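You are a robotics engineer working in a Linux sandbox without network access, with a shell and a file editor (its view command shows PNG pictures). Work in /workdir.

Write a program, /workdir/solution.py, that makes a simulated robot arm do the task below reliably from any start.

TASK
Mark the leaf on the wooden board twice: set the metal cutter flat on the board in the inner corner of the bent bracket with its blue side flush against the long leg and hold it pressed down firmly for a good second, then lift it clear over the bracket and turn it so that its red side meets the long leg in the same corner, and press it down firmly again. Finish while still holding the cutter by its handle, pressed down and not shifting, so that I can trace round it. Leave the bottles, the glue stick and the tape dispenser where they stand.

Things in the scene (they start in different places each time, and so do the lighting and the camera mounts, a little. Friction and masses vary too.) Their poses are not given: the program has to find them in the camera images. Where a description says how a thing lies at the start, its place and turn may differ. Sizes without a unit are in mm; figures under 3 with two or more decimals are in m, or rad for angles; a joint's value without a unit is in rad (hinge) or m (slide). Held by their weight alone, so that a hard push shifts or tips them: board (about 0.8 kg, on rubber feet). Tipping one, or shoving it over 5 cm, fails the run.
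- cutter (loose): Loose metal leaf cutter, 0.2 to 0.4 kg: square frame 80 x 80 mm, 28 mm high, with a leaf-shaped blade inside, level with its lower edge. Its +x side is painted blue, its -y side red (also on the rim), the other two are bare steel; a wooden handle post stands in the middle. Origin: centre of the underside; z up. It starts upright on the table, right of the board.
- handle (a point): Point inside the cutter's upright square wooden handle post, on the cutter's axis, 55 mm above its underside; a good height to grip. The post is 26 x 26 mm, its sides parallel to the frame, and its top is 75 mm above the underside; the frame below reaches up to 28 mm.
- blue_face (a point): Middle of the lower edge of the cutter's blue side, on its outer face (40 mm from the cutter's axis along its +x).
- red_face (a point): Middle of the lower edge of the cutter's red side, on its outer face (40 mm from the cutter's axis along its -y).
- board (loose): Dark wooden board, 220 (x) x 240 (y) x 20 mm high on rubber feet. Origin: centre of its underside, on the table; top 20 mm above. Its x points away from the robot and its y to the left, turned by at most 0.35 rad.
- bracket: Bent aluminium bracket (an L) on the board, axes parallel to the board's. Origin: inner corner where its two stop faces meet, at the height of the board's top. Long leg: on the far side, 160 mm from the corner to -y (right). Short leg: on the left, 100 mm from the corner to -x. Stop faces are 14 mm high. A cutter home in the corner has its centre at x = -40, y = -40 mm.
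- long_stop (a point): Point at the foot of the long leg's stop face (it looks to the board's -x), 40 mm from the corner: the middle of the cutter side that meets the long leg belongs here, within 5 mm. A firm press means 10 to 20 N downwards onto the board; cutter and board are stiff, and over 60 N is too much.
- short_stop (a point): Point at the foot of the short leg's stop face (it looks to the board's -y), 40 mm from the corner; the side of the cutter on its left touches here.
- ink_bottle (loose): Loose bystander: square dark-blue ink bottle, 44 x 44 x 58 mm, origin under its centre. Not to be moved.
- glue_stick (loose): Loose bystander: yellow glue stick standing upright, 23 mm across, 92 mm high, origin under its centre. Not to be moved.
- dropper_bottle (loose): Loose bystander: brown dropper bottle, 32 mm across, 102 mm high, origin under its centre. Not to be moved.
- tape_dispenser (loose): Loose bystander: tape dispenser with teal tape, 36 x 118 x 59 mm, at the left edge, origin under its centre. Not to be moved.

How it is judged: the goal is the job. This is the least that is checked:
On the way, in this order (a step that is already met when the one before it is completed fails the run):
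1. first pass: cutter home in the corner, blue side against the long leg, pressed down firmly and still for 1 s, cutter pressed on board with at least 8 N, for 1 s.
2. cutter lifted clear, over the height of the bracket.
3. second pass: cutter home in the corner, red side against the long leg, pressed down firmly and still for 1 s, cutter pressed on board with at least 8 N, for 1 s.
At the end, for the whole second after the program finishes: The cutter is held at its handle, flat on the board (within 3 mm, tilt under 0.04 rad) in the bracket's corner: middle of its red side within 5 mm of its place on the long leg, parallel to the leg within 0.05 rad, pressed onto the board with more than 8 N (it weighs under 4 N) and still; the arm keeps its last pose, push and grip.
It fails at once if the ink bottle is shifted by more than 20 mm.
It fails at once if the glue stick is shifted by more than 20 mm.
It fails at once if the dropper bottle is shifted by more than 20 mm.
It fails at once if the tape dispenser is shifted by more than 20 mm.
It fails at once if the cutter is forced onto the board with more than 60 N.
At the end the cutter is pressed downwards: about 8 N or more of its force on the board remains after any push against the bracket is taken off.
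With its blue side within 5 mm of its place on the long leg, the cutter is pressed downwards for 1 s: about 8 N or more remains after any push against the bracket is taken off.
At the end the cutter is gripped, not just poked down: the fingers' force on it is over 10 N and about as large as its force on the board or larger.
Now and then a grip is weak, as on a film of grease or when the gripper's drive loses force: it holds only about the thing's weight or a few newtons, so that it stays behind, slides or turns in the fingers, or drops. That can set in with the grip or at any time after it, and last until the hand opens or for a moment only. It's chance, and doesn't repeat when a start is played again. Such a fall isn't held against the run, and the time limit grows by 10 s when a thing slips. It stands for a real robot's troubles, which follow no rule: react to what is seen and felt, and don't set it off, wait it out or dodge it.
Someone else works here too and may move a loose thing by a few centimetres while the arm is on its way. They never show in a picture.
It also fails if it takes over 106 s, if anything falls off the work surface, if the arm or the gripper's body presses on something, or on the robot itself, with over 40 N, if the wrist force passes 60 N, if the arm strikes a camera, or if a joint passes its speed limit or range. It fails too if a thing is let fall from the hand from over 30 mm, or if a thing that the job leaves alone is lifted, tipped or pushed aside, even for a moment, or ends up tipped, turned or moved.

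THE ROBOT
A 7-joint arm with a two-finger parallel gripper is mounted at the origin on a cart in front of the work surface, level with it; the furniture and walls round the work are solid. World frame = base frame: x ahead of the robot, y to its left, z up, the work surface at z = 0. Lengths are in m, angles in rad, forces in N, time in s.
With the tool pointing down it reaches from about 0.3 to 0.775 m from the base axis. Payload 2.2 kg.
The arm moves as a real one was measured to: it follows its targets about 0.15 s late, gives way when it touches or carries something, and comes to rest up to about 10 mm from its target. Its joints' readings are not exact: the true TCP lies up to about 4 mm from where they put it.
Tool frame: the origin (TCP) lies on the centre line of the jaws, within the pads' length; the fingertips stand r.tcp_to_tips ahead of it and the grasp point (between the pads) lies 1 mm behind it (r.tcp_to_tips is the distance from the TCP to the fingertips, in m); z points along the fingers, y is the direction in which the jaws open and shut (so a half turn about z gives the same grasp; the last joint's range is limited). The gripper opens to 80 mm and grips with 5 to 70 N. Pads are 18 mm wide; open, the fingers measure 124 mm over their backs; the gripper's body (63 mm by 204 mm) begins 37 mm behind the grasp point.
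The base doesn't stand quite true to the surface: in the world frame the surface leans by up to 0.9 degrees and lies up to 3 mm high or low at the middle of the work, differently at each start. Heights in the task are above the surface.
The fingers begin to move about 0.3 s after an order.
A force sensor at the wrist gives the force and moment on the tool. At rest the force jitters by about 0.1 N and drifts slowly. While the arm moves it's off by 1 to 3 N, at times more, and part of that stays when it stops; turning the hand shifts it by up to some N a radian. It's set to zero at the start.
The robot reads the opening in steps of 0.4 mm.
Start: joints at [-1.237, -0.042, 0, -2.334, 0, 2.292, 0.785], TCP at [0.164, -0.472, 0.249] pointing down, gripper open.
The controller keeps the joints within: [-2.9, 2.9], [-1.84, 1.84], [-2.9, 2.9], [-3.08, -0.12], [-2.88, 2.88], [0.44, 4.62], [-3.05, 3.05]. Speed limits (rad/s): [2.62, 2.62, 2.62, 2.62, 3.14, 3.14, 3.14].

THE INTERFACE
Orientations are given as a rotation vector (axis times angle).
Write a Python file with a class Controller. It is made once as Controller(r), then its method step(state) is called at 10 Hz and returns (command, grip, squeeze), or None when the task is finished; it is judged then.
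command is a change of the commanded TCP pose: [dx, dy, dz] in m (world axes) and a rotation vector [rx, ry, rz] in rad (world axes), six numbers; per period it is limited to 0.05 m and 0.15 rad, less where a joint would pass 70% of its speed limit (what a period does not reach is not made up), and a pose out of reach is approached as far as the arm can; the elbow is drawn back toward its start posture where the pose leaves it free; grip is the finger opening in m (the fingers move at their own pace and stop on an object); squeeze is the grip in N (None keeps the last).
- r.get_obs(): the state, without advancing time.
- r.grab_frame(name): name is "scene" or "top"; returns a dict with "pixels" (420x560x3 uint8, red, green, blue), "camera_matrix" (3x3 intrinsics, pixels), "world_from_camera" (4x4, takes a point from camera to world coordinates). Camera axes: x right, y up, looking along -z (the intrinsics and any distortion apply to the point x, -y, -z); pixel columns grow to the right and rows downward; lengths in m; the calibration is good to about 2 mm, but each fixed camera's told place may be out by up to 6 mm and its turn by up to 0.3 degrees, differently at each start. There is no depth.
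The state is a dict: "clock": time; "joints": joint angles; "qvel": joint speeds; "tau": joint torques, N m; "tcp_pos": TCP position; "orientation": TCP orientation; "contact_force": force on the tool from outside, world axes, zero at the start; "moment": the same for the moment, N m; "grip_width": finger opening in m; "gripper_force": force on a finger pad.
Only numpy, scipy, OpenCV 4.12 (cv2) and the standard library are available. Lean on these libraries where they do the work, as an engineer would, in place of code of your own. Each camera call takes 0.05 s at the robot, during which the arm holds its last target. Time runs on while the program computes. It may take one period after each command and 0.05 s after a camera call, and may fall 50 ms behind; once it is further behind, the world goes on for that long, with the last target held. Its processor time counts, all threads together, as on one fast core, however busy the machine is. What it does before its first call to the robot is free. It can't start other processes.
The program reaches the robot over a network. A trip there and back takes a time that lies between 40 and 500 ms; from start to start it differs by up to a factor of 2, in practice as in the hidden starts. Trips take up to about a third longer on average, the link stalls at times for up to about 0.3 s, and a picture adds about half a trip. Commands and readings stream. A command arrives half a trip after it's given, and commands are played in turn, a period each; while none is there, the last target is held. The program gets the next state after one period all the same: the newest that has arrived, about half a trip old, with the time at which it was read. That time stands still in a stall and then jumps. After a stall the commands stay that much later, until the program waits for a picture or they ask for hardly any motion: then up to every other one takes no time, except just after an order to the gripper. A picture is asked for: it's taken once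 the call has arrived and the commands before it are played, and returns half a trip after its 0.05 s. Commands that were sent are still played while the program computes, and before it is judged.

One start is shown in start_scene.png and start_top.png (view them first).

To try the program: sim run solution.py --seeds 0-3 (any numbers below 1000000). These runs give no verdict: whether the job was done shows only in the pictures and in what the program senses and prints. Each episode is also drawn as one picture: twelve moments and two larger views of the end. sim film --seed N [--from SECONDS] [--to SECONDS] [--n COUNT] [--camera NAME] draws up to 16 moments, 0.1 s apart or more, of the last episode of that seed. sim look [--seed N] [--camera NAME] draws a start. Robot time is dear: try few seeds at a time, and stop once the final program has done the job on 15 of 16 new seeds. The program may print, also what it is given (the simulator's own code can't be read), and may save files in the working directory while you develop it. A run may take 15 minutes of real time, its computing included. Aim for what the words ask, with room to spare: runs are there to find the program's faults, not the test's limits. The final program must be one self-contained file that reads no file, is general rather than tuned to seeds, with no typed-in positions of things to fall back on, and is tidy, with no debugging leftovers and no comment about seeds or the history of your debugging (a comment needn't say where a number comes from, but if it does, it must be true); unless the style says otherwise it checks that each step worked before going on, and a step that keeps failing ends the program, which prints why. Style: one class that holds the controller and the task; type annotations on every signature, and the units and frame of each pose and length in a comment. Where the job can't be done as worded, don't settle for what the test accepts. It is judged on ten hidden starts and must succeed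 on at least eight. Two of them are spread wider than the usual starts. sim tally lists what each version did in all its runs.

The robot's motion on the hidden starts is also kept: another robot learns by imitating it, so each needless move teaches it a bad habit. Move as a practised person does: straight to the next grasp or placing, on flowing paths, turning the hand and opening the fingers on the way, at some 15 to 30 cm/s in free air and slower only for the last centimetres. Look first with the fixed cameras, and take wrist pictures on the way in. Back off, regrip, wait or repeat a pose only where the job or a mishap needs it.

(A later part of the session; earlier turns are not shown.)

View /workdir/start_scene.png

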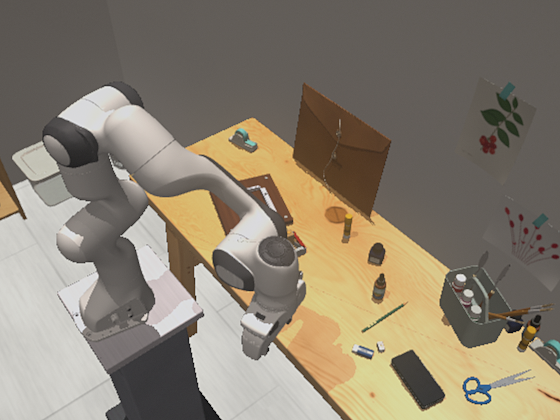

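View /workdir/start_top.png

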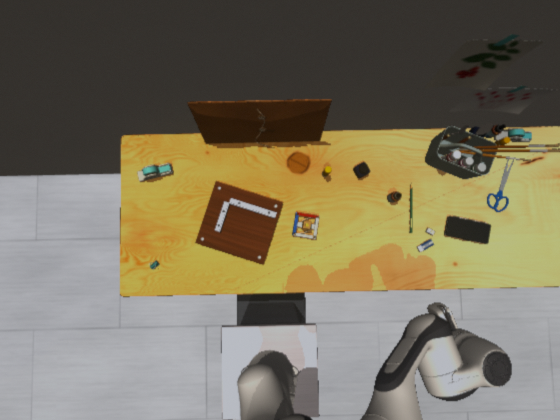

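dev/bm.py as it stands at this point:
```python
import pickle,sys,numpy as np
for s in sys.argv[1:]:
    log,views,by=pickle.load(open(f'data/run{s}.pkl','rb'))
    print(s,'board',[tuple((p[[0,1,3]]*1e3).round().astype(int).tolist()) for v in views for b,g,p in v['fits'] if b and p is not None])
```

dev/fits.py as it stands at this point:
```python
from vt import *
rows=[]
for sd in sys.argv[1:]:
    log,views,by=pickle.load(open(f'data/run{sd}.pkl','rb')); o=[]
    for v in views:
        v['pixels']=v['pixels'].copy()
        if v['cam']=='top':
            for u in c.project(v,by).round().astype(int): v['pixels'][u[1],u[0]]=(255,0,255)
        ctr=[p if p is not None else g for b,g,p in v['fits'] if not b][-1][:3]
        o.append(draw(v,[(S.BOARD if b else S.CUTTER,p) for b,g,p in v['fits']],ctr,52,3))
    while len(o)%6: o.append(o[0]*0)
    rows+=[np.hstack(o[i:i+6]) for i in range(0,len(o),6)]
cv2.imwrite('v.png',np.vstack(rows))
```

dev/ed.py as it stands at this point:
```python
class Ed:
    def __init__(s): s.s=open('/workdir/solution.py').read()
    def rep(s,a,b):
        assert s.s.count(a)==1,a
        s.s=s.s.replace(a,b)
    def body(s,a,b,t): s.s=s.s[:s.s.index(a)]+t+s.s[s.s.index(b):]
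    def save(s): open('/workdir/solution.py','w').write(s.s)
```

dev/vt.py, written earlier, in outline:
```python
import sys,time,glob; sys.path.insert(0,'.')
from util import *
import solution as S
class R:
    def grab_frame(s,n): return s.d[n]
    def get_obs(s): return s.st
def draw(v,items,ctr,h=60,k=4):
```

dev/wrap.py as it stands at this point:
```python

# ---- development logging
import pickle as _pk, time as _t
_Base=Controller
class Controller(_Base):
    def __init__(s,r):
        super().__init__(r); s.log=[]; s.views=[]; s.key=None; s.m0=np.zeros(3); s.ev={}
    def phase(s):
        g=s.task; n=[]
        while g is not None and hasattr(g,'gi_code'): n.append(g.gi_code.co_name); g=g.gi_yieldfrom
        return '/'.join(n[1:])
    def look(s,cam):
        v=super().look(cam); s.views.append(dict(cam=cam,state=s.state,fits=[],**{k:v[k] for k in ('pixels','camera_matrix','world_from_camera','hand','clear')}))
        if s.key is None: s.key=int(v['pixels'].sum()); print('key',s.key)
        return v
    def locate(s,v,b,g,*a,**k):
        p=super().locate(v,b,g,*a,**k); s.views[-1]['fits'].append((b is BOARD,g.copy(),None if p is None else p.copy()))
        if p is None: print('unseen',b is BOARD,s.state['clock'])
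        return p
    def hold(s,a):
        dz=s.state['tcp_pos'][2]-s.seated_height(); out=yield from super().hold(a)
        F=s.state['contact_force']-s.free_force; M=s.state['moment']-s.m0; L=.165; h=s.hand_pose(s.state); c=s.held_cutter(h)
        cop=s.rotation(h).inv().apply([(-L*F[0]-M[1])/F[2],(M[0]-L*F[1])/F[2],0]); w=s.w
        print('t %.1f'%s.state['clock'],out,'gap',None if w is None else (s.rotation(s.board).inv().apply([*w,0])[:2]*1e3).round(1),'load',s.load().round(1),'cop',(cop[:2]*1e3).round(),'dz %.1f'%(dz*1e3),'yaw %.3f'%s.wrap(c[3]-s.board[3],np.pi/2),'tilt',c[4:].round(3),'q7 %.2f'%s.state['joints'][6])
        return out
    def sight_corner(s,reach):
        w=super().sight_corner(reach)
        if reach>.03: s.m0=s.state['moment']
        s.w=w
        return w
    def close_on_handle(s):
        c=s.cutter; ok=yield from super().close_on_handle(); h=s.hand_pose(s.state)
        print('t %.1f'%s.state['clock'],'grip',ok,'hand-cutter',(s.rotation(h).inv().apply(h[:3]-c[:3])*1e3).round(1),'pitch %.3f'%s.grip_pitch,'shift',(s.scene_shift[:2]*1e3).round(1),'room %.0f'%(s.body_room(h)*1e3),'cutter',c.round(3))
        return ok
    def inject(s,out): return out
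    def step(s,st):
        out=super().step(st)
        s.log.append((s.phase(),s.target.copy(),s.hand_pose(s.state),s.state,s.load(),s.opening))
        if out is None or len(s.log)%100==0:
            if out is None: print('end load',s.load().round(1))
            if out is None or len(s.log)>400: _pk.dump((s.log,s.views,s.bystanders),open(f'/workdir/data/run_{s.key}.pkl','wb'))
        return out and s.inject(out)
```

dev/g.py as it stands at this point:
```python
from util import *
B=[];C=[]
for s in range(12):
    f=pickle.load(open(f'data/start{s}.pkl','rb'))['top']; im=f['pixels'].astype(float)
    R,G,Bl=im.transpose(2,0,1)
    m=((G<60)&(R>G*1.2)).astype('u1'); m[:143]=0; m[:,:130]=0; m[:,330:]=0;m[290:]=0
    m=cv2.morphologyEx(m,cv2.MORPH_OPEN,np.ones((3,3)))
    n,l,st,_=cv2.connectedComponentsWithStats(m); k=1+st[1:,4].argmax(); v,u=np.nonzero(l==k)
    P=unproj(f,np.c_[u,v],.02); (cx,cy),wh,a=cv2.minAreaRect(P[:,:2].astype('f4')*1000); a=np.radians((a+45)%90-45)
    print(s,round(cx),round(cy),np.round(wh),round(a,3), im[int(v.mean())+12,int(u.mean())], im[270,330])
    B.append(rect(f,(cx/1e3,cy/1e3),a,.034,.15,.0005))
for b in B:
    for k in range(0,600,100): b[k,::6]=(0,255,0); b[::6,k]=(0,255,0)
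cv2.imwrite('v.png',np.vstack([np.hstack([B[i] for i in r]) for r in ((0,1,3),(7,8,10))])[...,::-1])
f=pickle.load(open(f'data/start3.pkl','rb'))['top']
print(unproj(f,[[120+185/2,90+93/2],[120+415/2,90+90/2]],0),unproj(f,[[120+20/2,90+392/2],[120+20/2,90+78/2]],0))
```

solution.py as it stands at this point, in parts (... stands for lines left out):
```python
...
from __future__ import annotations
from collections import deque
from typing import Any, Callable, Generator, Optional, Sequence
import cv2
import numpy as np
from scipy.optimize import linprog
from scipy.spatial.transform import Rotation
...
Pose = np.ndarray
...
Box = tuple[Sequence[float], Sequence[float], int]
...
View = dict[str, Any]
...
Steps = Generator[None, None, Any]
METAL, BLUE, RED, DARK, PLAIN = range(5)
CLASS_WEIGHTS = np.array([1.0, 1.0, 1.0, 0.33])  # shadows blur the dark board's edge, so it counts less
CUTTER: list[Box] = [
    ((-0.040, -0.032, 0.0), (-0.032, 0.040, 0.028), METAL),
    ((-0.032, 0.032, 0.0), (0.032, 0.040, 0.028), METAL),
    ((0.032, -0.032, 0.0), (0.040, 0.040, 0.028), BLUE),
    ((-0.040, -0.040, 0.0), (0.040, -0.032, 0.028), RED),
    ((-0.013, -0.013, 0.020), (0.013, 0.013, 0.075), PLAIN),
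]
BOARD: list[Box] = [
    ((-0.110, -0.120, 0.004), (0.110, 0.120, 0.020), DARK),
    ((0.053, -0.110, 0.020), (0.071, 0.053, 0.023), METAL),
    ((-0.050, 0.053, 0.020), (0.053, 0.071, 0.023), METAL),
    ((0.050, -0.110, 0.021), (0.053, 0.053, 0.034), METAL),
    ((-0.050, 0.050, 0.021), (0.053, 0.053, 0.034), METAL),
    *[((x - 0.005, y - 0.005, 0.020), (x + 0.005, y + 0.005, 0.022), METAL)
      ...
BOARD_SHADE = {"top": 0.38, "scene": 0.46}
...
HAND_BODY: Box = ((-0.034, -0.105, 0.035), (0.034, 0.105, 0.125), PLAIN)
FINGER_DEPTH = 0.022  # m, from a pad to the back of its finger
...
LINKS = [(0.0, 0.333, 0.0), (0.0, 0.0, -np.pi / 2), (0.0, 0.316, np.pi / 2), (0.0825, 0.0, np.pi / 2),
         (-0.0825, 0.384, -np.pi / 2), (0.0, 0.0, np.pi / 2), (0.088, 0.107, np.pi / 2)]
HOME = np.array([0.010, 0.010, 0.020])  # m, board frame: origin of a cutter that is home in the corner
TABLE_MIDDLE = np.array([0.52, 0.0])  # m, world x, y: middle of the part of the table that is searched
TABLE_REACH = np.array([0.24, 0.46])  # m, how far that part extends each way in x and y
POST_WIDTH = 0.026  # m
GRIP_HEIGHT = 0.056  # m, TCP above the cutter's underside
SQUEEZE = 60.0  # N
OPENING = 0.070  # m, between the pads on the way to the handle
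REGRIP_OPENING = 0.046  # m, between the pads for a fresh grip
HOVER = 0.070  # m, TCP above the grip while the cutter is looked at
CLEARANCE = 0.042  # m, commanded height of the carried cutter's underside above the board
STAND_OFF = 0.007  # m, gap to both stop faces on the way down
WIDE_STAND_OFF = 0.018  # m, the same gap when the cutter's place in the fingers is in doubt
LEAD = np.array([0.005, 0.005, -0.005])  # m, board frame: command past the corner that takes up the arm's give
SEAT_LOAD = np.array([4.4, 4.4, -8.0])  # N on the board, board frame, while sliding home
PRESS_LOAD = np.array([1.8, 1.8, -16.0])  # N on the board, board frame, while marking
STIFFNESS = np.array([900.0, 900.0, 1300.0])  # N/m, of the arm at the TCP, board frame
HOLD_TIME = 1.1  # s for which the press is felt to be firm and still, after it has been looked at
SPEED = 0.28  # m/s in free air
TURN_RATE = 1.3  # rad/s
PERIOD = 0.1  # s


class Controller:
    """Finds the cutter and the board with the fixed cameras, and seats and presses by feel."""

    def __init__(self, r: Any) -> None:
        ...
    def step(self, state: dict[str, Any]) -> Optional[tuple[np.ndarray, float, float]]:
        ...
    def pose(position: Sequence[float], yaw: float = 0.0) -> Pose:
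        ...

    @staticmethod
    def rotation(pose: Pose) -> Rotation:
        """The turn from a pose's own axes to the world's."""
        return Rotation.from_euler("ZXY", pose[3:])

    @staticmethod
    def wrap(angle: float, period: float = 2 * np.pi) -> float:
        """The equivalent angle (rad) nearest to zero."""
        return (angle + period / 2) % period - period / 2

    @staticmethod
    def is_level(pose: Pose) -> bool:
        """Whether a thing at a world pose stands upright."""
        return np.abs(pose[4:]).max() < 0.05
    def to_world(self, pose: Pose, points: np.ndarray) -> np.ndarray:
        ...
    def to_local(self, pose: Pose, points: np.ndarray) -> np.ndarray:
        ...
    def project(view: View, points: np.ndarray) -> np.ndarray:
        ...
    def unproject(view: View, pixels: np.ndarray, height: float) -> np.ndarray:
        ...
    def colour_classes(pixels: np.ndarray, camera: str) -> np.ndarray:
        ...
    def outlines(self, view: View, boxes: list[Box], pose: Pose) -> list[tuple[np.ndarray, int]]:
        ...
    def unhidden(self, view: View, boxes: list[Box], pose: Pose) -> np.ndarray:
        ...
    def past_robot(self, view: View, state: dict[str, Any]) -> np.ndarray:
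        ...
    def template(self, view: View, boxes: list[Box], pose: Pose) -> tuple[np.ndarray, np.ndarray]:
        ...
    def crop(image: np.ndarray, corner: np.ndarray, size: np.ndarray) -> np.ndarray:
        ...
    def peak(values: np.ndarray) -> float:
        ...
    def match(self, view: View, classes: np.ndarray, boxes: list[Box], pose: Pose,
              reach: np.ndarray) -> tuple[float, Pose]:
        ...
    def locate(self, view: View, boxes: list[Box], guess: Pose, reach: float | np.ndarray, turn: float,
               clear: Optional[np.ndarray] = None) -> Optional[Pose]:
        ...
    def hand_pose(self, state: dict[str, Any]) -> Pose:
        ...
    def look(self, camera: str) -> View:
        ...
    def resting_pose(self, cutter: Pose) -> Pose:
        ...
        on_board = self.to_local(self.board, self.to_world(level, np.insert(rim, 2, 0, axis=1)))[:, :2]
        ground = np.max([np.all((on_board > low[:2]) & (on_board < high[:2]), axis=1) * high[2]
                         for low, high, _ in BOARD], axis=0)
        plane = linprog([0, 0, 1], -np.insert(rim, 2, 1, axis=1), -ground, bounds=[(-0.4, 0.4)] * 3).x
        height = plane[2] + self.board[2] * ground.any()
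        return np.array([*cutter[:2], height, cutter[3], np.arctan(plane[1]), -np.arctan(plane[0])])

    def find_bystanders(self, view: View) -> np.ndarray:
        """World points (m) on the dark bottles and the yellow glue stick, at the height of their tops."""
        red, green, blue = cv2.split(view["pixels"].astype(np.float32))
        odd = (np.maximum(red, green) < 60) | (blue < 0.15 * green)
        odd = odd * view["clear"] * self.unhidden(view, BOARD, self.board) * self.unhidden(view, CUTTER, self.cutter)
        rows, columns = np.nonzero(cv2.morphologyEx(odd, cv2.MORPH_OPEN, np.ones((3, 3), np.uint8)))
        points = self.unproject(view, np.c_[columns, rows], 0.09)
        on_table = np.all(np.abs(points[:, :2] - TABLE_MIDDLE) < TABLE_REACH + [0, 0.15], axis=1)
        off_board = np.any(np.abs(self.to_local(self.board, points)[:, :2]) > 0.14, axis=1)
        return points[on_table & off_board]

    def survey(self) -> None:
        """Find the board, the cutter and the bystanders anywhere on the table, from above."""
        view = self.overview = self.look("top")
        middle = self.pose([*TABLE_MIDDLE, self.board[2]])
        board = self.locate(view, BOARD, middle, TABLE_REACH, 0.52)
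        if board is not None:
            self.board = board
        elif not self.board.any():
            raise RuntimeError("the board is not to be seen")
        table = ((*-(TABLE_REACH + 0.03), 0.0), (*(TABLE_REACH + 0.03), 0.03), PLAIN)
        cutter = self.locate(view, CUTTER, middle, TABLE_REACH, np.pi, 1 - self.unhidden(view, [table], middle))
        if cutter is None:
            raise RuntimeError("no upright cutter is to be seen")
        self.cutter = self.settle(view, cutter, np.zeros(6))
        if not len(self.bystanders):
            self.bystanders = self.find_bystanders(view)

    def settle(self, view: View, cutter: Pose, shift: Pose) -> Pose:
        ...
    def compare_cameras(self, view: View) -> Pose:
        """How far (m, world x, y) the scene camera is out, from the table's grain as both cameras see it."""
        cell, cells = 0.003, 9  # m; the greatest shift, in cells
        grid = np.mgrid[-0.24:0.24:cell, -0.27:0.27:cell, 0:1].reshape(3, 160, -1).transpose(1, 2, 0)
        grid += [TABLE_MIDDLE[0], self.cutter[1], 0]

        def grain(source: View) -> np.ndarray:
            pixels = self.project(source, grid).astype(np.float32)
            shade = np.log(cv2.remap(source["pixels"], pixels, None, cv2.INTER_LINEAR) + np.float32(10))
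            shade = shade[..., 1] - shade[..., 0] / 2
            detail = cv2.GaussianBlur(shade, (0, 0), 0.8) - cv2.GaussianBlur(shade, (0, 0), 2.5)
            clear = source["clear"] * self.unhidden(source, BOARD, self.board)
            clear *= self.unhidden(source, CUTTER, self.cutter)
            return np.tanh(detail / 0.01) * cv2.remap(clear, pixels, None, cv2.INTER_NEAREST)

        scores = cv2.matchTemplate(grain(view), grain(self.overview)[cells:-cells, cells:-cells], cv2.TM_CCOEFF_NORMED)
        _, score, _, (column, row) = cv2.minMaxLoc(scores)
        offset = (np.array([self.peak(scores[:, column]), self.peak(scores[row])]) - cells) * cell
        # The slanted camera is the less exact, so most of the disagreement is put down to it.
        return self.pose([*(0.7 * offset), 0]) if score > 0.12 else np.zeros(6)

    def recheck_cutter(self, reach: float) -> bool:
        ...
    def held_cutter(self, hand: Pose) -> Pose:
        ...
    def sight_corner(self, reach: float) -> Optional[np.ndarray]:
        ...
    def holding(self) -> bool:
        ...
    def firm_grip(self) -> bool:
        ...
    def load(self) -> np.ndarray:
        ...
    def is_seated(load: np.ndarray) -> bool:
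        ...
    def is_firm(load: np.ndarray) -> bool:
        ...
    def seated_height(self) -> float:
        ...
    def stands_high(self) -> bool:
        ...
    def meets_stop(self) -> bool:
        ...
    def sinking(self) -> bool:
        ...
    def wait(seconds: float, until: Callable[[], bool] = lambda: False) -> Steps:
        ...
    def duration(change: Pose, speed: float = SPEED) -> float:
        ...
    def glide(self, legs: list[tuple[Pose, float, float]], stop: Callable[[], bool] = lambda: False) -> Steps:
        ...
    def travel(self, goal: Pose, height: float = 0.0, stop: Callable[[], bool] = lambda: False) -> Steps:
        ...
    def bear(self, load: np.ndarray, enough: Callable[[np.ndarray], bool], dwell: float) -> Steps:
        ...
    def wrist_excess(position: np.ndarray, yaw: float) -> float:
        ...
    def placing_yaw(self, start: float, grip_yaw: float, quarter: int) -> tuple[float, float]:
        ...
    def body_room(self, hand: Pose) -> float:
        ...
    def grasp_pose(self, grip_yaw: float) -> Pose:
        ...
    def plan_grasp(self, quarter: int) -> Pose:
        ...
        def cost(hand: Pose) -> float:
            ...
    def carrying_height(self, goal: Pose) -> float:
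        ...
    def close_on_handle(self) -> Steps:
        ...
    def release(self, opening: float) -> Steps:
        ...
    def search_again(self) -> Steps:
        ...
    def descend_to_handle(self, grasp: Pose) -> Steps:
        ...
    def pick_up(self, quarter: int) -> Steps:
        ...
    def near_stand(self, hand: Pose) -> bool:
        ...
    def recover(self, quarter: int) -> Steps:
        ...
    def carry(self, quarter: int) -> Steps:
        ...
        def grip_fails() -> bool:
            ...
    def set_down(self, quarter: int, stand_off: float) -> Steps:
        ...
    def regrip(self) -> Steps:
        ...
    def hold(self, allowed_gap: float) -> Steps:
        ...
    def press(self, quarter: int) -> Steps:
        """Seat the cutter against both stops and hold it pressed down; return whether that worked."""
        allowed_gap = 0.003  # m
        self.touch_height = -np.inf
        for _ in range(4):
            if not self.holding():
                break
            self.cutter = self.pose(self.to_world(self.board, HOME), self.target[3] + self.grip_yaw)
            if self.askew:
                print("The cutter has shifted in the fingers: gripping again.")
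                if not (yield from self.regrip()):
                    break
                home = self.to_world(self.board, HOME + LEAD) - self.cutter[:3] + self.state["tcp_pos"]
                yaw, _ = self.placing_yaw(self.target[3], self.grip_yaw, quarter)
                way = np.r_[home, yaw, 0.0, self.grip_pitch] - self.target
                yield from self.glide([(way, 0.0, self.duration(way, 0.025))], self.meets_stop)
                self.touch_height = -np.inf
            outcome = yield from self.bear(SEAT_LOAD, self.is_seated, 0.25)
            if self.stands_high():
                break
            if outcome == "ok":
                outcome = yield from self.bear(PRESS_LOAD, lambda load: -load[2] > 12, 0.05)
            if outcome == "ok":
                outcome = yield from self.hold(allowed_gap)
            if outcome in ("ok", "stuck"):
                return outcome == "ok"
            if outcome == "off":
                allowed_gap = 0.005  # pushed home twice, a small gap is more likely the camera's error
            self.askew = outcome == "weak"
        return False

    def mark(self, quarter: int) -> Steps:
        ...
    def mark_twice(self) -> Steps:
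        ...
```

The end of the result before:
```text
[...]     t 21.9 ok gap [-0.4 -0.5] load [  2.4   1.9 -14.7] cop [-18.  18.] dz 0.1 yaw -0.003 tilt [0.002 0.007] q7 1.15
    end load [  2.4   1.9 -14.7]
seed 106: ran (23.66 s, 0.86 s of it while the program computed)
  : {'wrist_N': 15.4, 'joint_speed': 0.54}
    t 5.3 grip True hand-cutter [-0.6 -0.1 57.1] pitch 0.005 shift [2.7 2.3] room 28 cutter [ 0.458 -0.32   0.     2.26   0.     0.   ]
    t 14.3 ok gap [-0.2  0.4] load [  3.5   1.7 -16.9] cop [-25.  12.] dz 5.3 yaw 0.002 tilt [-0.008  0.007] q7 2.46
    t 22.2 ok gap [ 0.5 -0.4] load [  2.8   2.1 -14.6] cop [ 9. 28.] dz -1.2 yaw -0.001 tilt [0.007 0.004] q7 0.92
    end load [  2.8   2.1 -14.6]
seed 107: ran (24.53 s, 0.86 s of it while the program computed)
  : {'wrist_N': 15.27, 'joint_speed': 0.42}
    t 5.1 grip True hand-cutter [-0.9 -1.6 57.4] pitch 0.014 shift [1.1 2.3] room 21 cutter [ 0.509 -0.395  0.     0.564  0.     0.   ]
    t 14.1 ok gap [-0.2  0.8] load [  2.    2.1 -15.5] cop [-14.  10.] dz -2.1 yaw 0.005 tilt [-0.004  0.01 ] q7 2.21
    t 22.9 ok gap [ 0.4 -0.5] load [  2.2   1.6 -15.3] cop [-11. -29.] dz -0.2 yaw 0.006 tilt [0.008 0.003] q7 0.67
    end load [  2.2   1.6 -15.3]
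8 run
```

```bash
cd /workdir; python3 dev/bm.py 100 101 102 103 104 105 106 107; python3 - <<'E'
import pickle,numpy as np
for s in list(range(100,108))+[0,3,4]:
    log,views,by=pickle.load(open(f'data/run{s}.pkl','rb'))
    o=[]
    for v in views:
        if v['cam']=='scene' and v['state']['grip_width']<.03:
            g,p=[(g,p) for b,g,p in v['fits'] if not b][0]; o.append(((p-g)[:2]*1e3).round(0))
    print(s,'seen-expected',*o)
E
python3 dev/fits.py 100 103 107; grep 'seed 107 drawn' last.log; cp $(grep 'seed 107 drawn' last.log | awk '{print $NF}') v2.png
```

View /workdir/v.png

View /workdir/v2.png

```text
100 board [(456, 55, -321), (464, 61, -318), (464, 62, -319), (464, 62, -319), (464, 61, -321), (465, 62, -322)]
101 board [(462, 127, 64), (455, 127, 81), (455, 128, 81), (457, 128, 81), (456, 127, 81)]
102 board [(460, 34, -140), (450, 33, -145), (449, 31, -145), (449, 31, -147), (449, 31, -147)]
103 board [(464, 89, 251), (458, 66, 260), (458, 65, 262), (457, 65, 265), (457, 65, 264)]
104 board [(542, 135, -260), (544, 127, -264), (543, 124, -264), (543, 124, -262), (544, 125, -263)]
105 board [(552, 193, 1), (546, 188, 8), (546, 188, 9), (547, 188, 2), (546, 188, 4)]
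106 board [(493, 27, -29), (498, 34, -27), (495, 31, -26), (495, 31, -26), (496, 32, -26)]
107 board [(461, -3, 163), (461, -4, 165), (462, -2, 167), (462, -3, 165), (463, -3, 166)]
100 seen-expected [  3. -10.] [  3. -11.] [  3. -11.] [ 2. -1.] [ 1. -1.]
101 seen-expected [-3. -2.] [-3. -2.] [-6. -2.] [-4. -2.]
102 seen-expected [ 2. -0.] [ 1. -0.] [4. 3.] [5. 3.]
103 seen-expected [3. 6.] [3. 7.] [-5. 10.] [-6. 10.]
104 seen-expected [-10.  -5.] [-10.  -5.] [-8. -5.] [-8. -4.]
105 seen-expected [-0.  9.] [1. 8.] [ 6. 11.] [ 6. 12.]
106 seen-expected [-5. -1.] [-5. -1.] [-4.  0.] [-4. -0.]
107 seen-expected [-4. -3.] [-1. -3.] [-4. -6.] [-4. -6.]
0 seen-expected [1. 5.] [-3.  4.] [-0.  3.] [0. 1.] [1. 2.]
3 seen-expected [ -7. -12.] [ -6. -14.] [ -1. -10.] [ -1. -10.]
4 seen-expected [-4.  2.] [-3.  0.] [-6. 12.] [-7. 13.]
seed 107 drawn, picture: /workdir/pics/film_45_107.png
```

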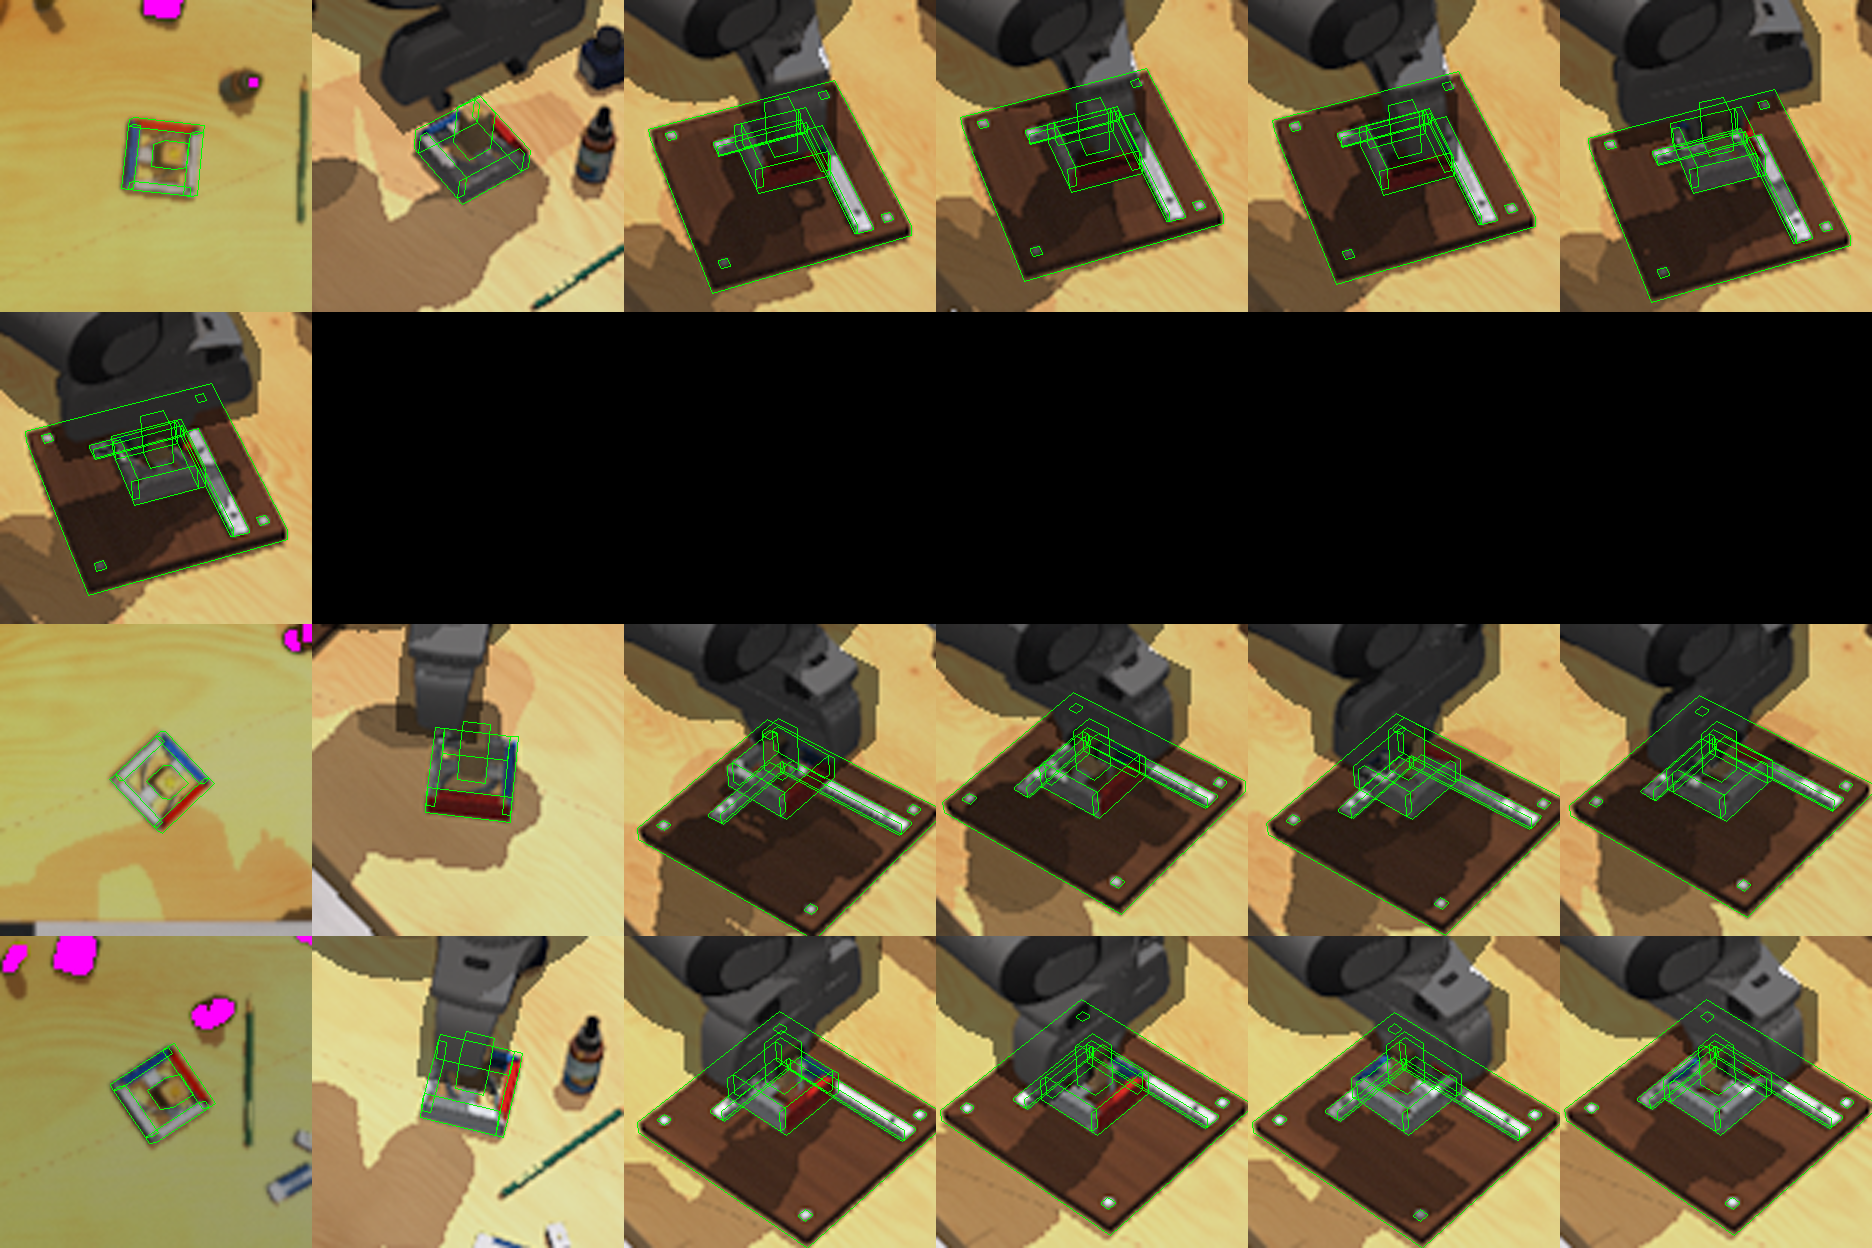

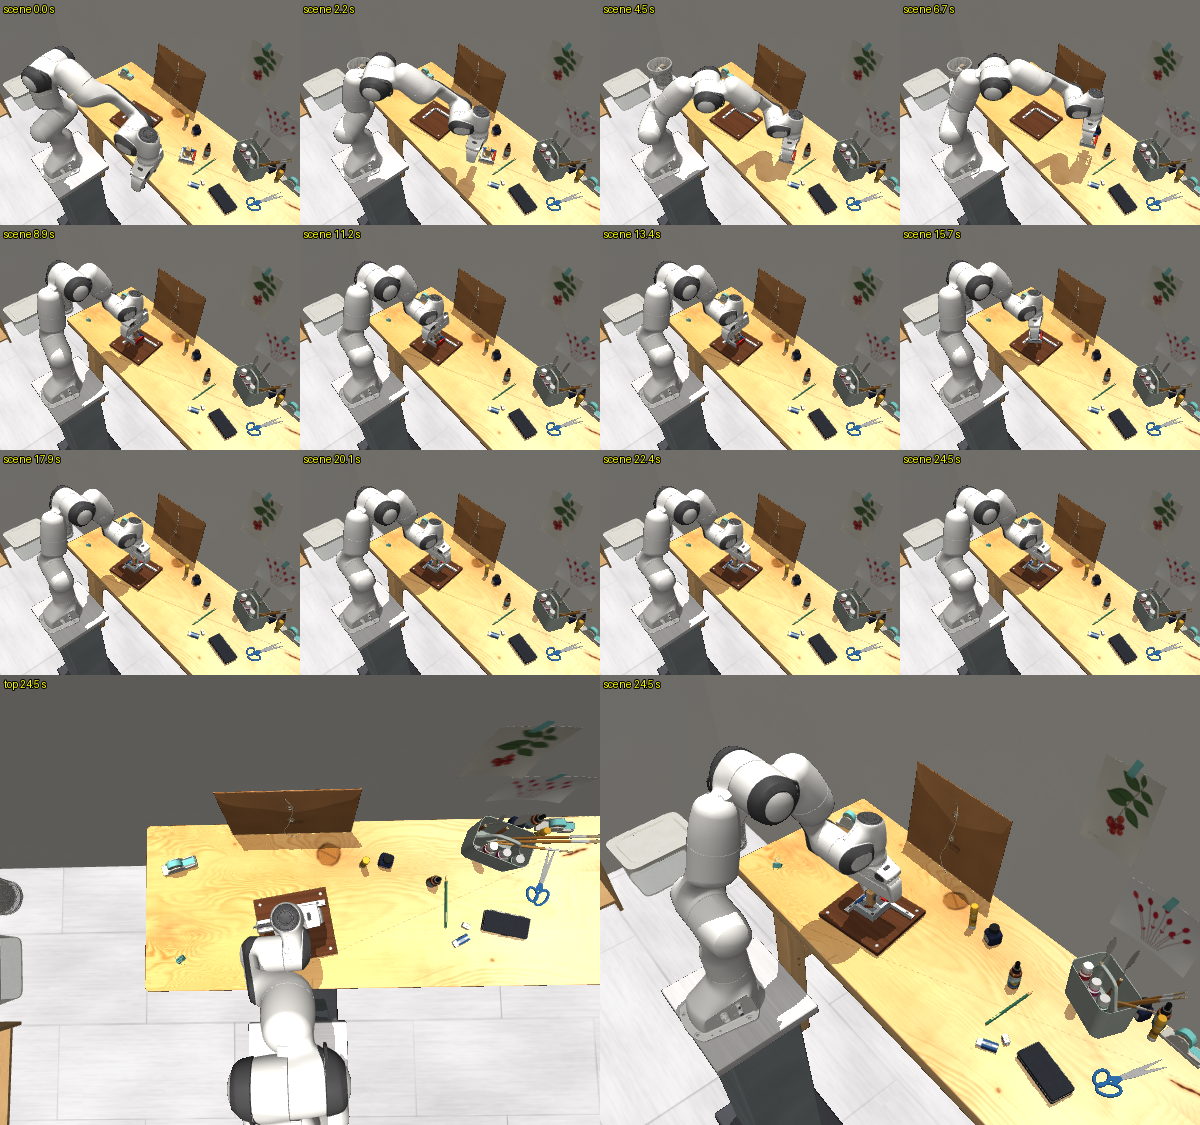

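```bash
cd /workdir; python3 - <<'E'
import sys; sys.path.insert(0,'dev')
from ed import Ed
e=Ed()
e.body("    def find_bystanders(","    def survey(",'''    def find_bystanders(self, view: View) -> np.ndarray:
        """World points (m) on the dark bottles and the yellow glue stick, at the height of their tops."""
        pixels = view["pixels"].astype(np.float32) + 1
        table = np.median(pixels[self.over_table(view) > 0], axis=0)
        _, green, blue = cv2.split(pixels / (cv2.medianBlur(view["pixels"], 21) + np.float32(1)))
        odd = (pixels[..., 0] < 0.4 * table[0]) | ((blue < 0.62 * green) & (green > 0.7))
        odd = odd * view["clear"] * self.unhidden(view, BOARD, self.board)
        rows, columns = np.nonzero(cv2.morphologyEx(odd, cv2.MORPH_OPEN, np.ones((3, 3), np.uint8)))
        points = self.unproject(view, np.c_[columns, rows], 0.09)
        on_table = np.all(np.abs(points[:, :2] - TABLE_MIDDLE) < TABLE_REACH + [0, 0.15], axis=1)
        off_board = np.any(np.abs(self.to_local(self.board, points)[:, :2]) > 0.14, axis=1)
        feet = self.unproject(view, np.c_[columns, rows], 0.02)
        off_cutter = np.any(np.abs(self.to_local(self.cutter, feet)[:, :2]) > 0.052, axis=1)
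        return points[on_table & off_board & off_cutter]

    def over_table(self, view: View) -> np.ndarray:
        """An image that is 1 over the part of the table that is searched, and 0 elsewhere."""
        extent = TABLE_REACH + 0.03  # m
        return 1 - self.unhidden(view, [((*-extent, 0.0), (*extent, 0.03), PLAIN)], self.pose([*TABLE_MIDDLE, 0]))

''')
e.rep('''        table = ((*-(TABLE_REACH + 0.03), 0.0), (*(TABLE_REACH + 0.03), 0.03), PLAIN)
''','')
e.rep("1 - self.unhidden(view, [table], middle))","self.over_table(view))")
e.rep("cell, cells = 0.003, 9","cell, cells = 0.003, 12")
e.rep('''        # The slanted camera is the less exact, so most of the disagreement is put down to it.
        return self.pose([*(0.7 * offset), 0])''','''        # Either camera may be the one that is out, so each is given half of the disagreement.
        return self.pose([*(offset / 2), 0])''')
e.rep("allowed_gap = 0.003  # m","allowed_gap = 0.0038  # m")
e.rep("TURN_RATE = 1.3","TURN_RATE = 1.2")
e.rep('''wrap(angle: float, period: float = 2 * np.pi) -> float:
        """The equivalent angle (rad) nearest to zero."""
        return (angle + period / 2) % period - period / 2''','''wrap(angle: float) -> float:
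        """The equivalent angle (rad) nearest to zero."""
        return (angle + np.pi) % (2 * np.pi) - np.pi''')
e.save()
w=open('dev/wrap.py').read()
w=w.replace("s.wrap(c[3]-s.board[3],np.pi/2)","(s.wrap(4*(c[3]-s.board[3]))/4)")
open('dev/wrap.py','w').write(w)
E
cat > dev/by.py <<'E'
from vt import *
import os
fr=[pickle.load(open(f'data/start{s}.pkl','rb'))['top'] for s in range(12)]+[pickle.load(open(f'data/run{s}.pkl','rb'))[1][0] for s in range(100,108)]
o=[]
for v in fr:
    c=S.Controller(r); r.d={'top':{k:v[k] for k in('pixels','camera_matrix','world_from_camera')}}; r.st=pics[0][2]; c.survey()
    im=v['pixels'].copy()
    for u in c.project(v,c.bystanders).round().astype(int): im[u[1],u[0]]=(255,0,255)
    o.append(cv2.resize(im[125:285,250:440,::-1],None,fx=2,fy=2))
cv2.imwrite('v.png',np.vstack([np.hstack(o[i:i+5]) for i in range(0,20,5)]))
E
python3 dev/by.py
```

View /workdir/v.png

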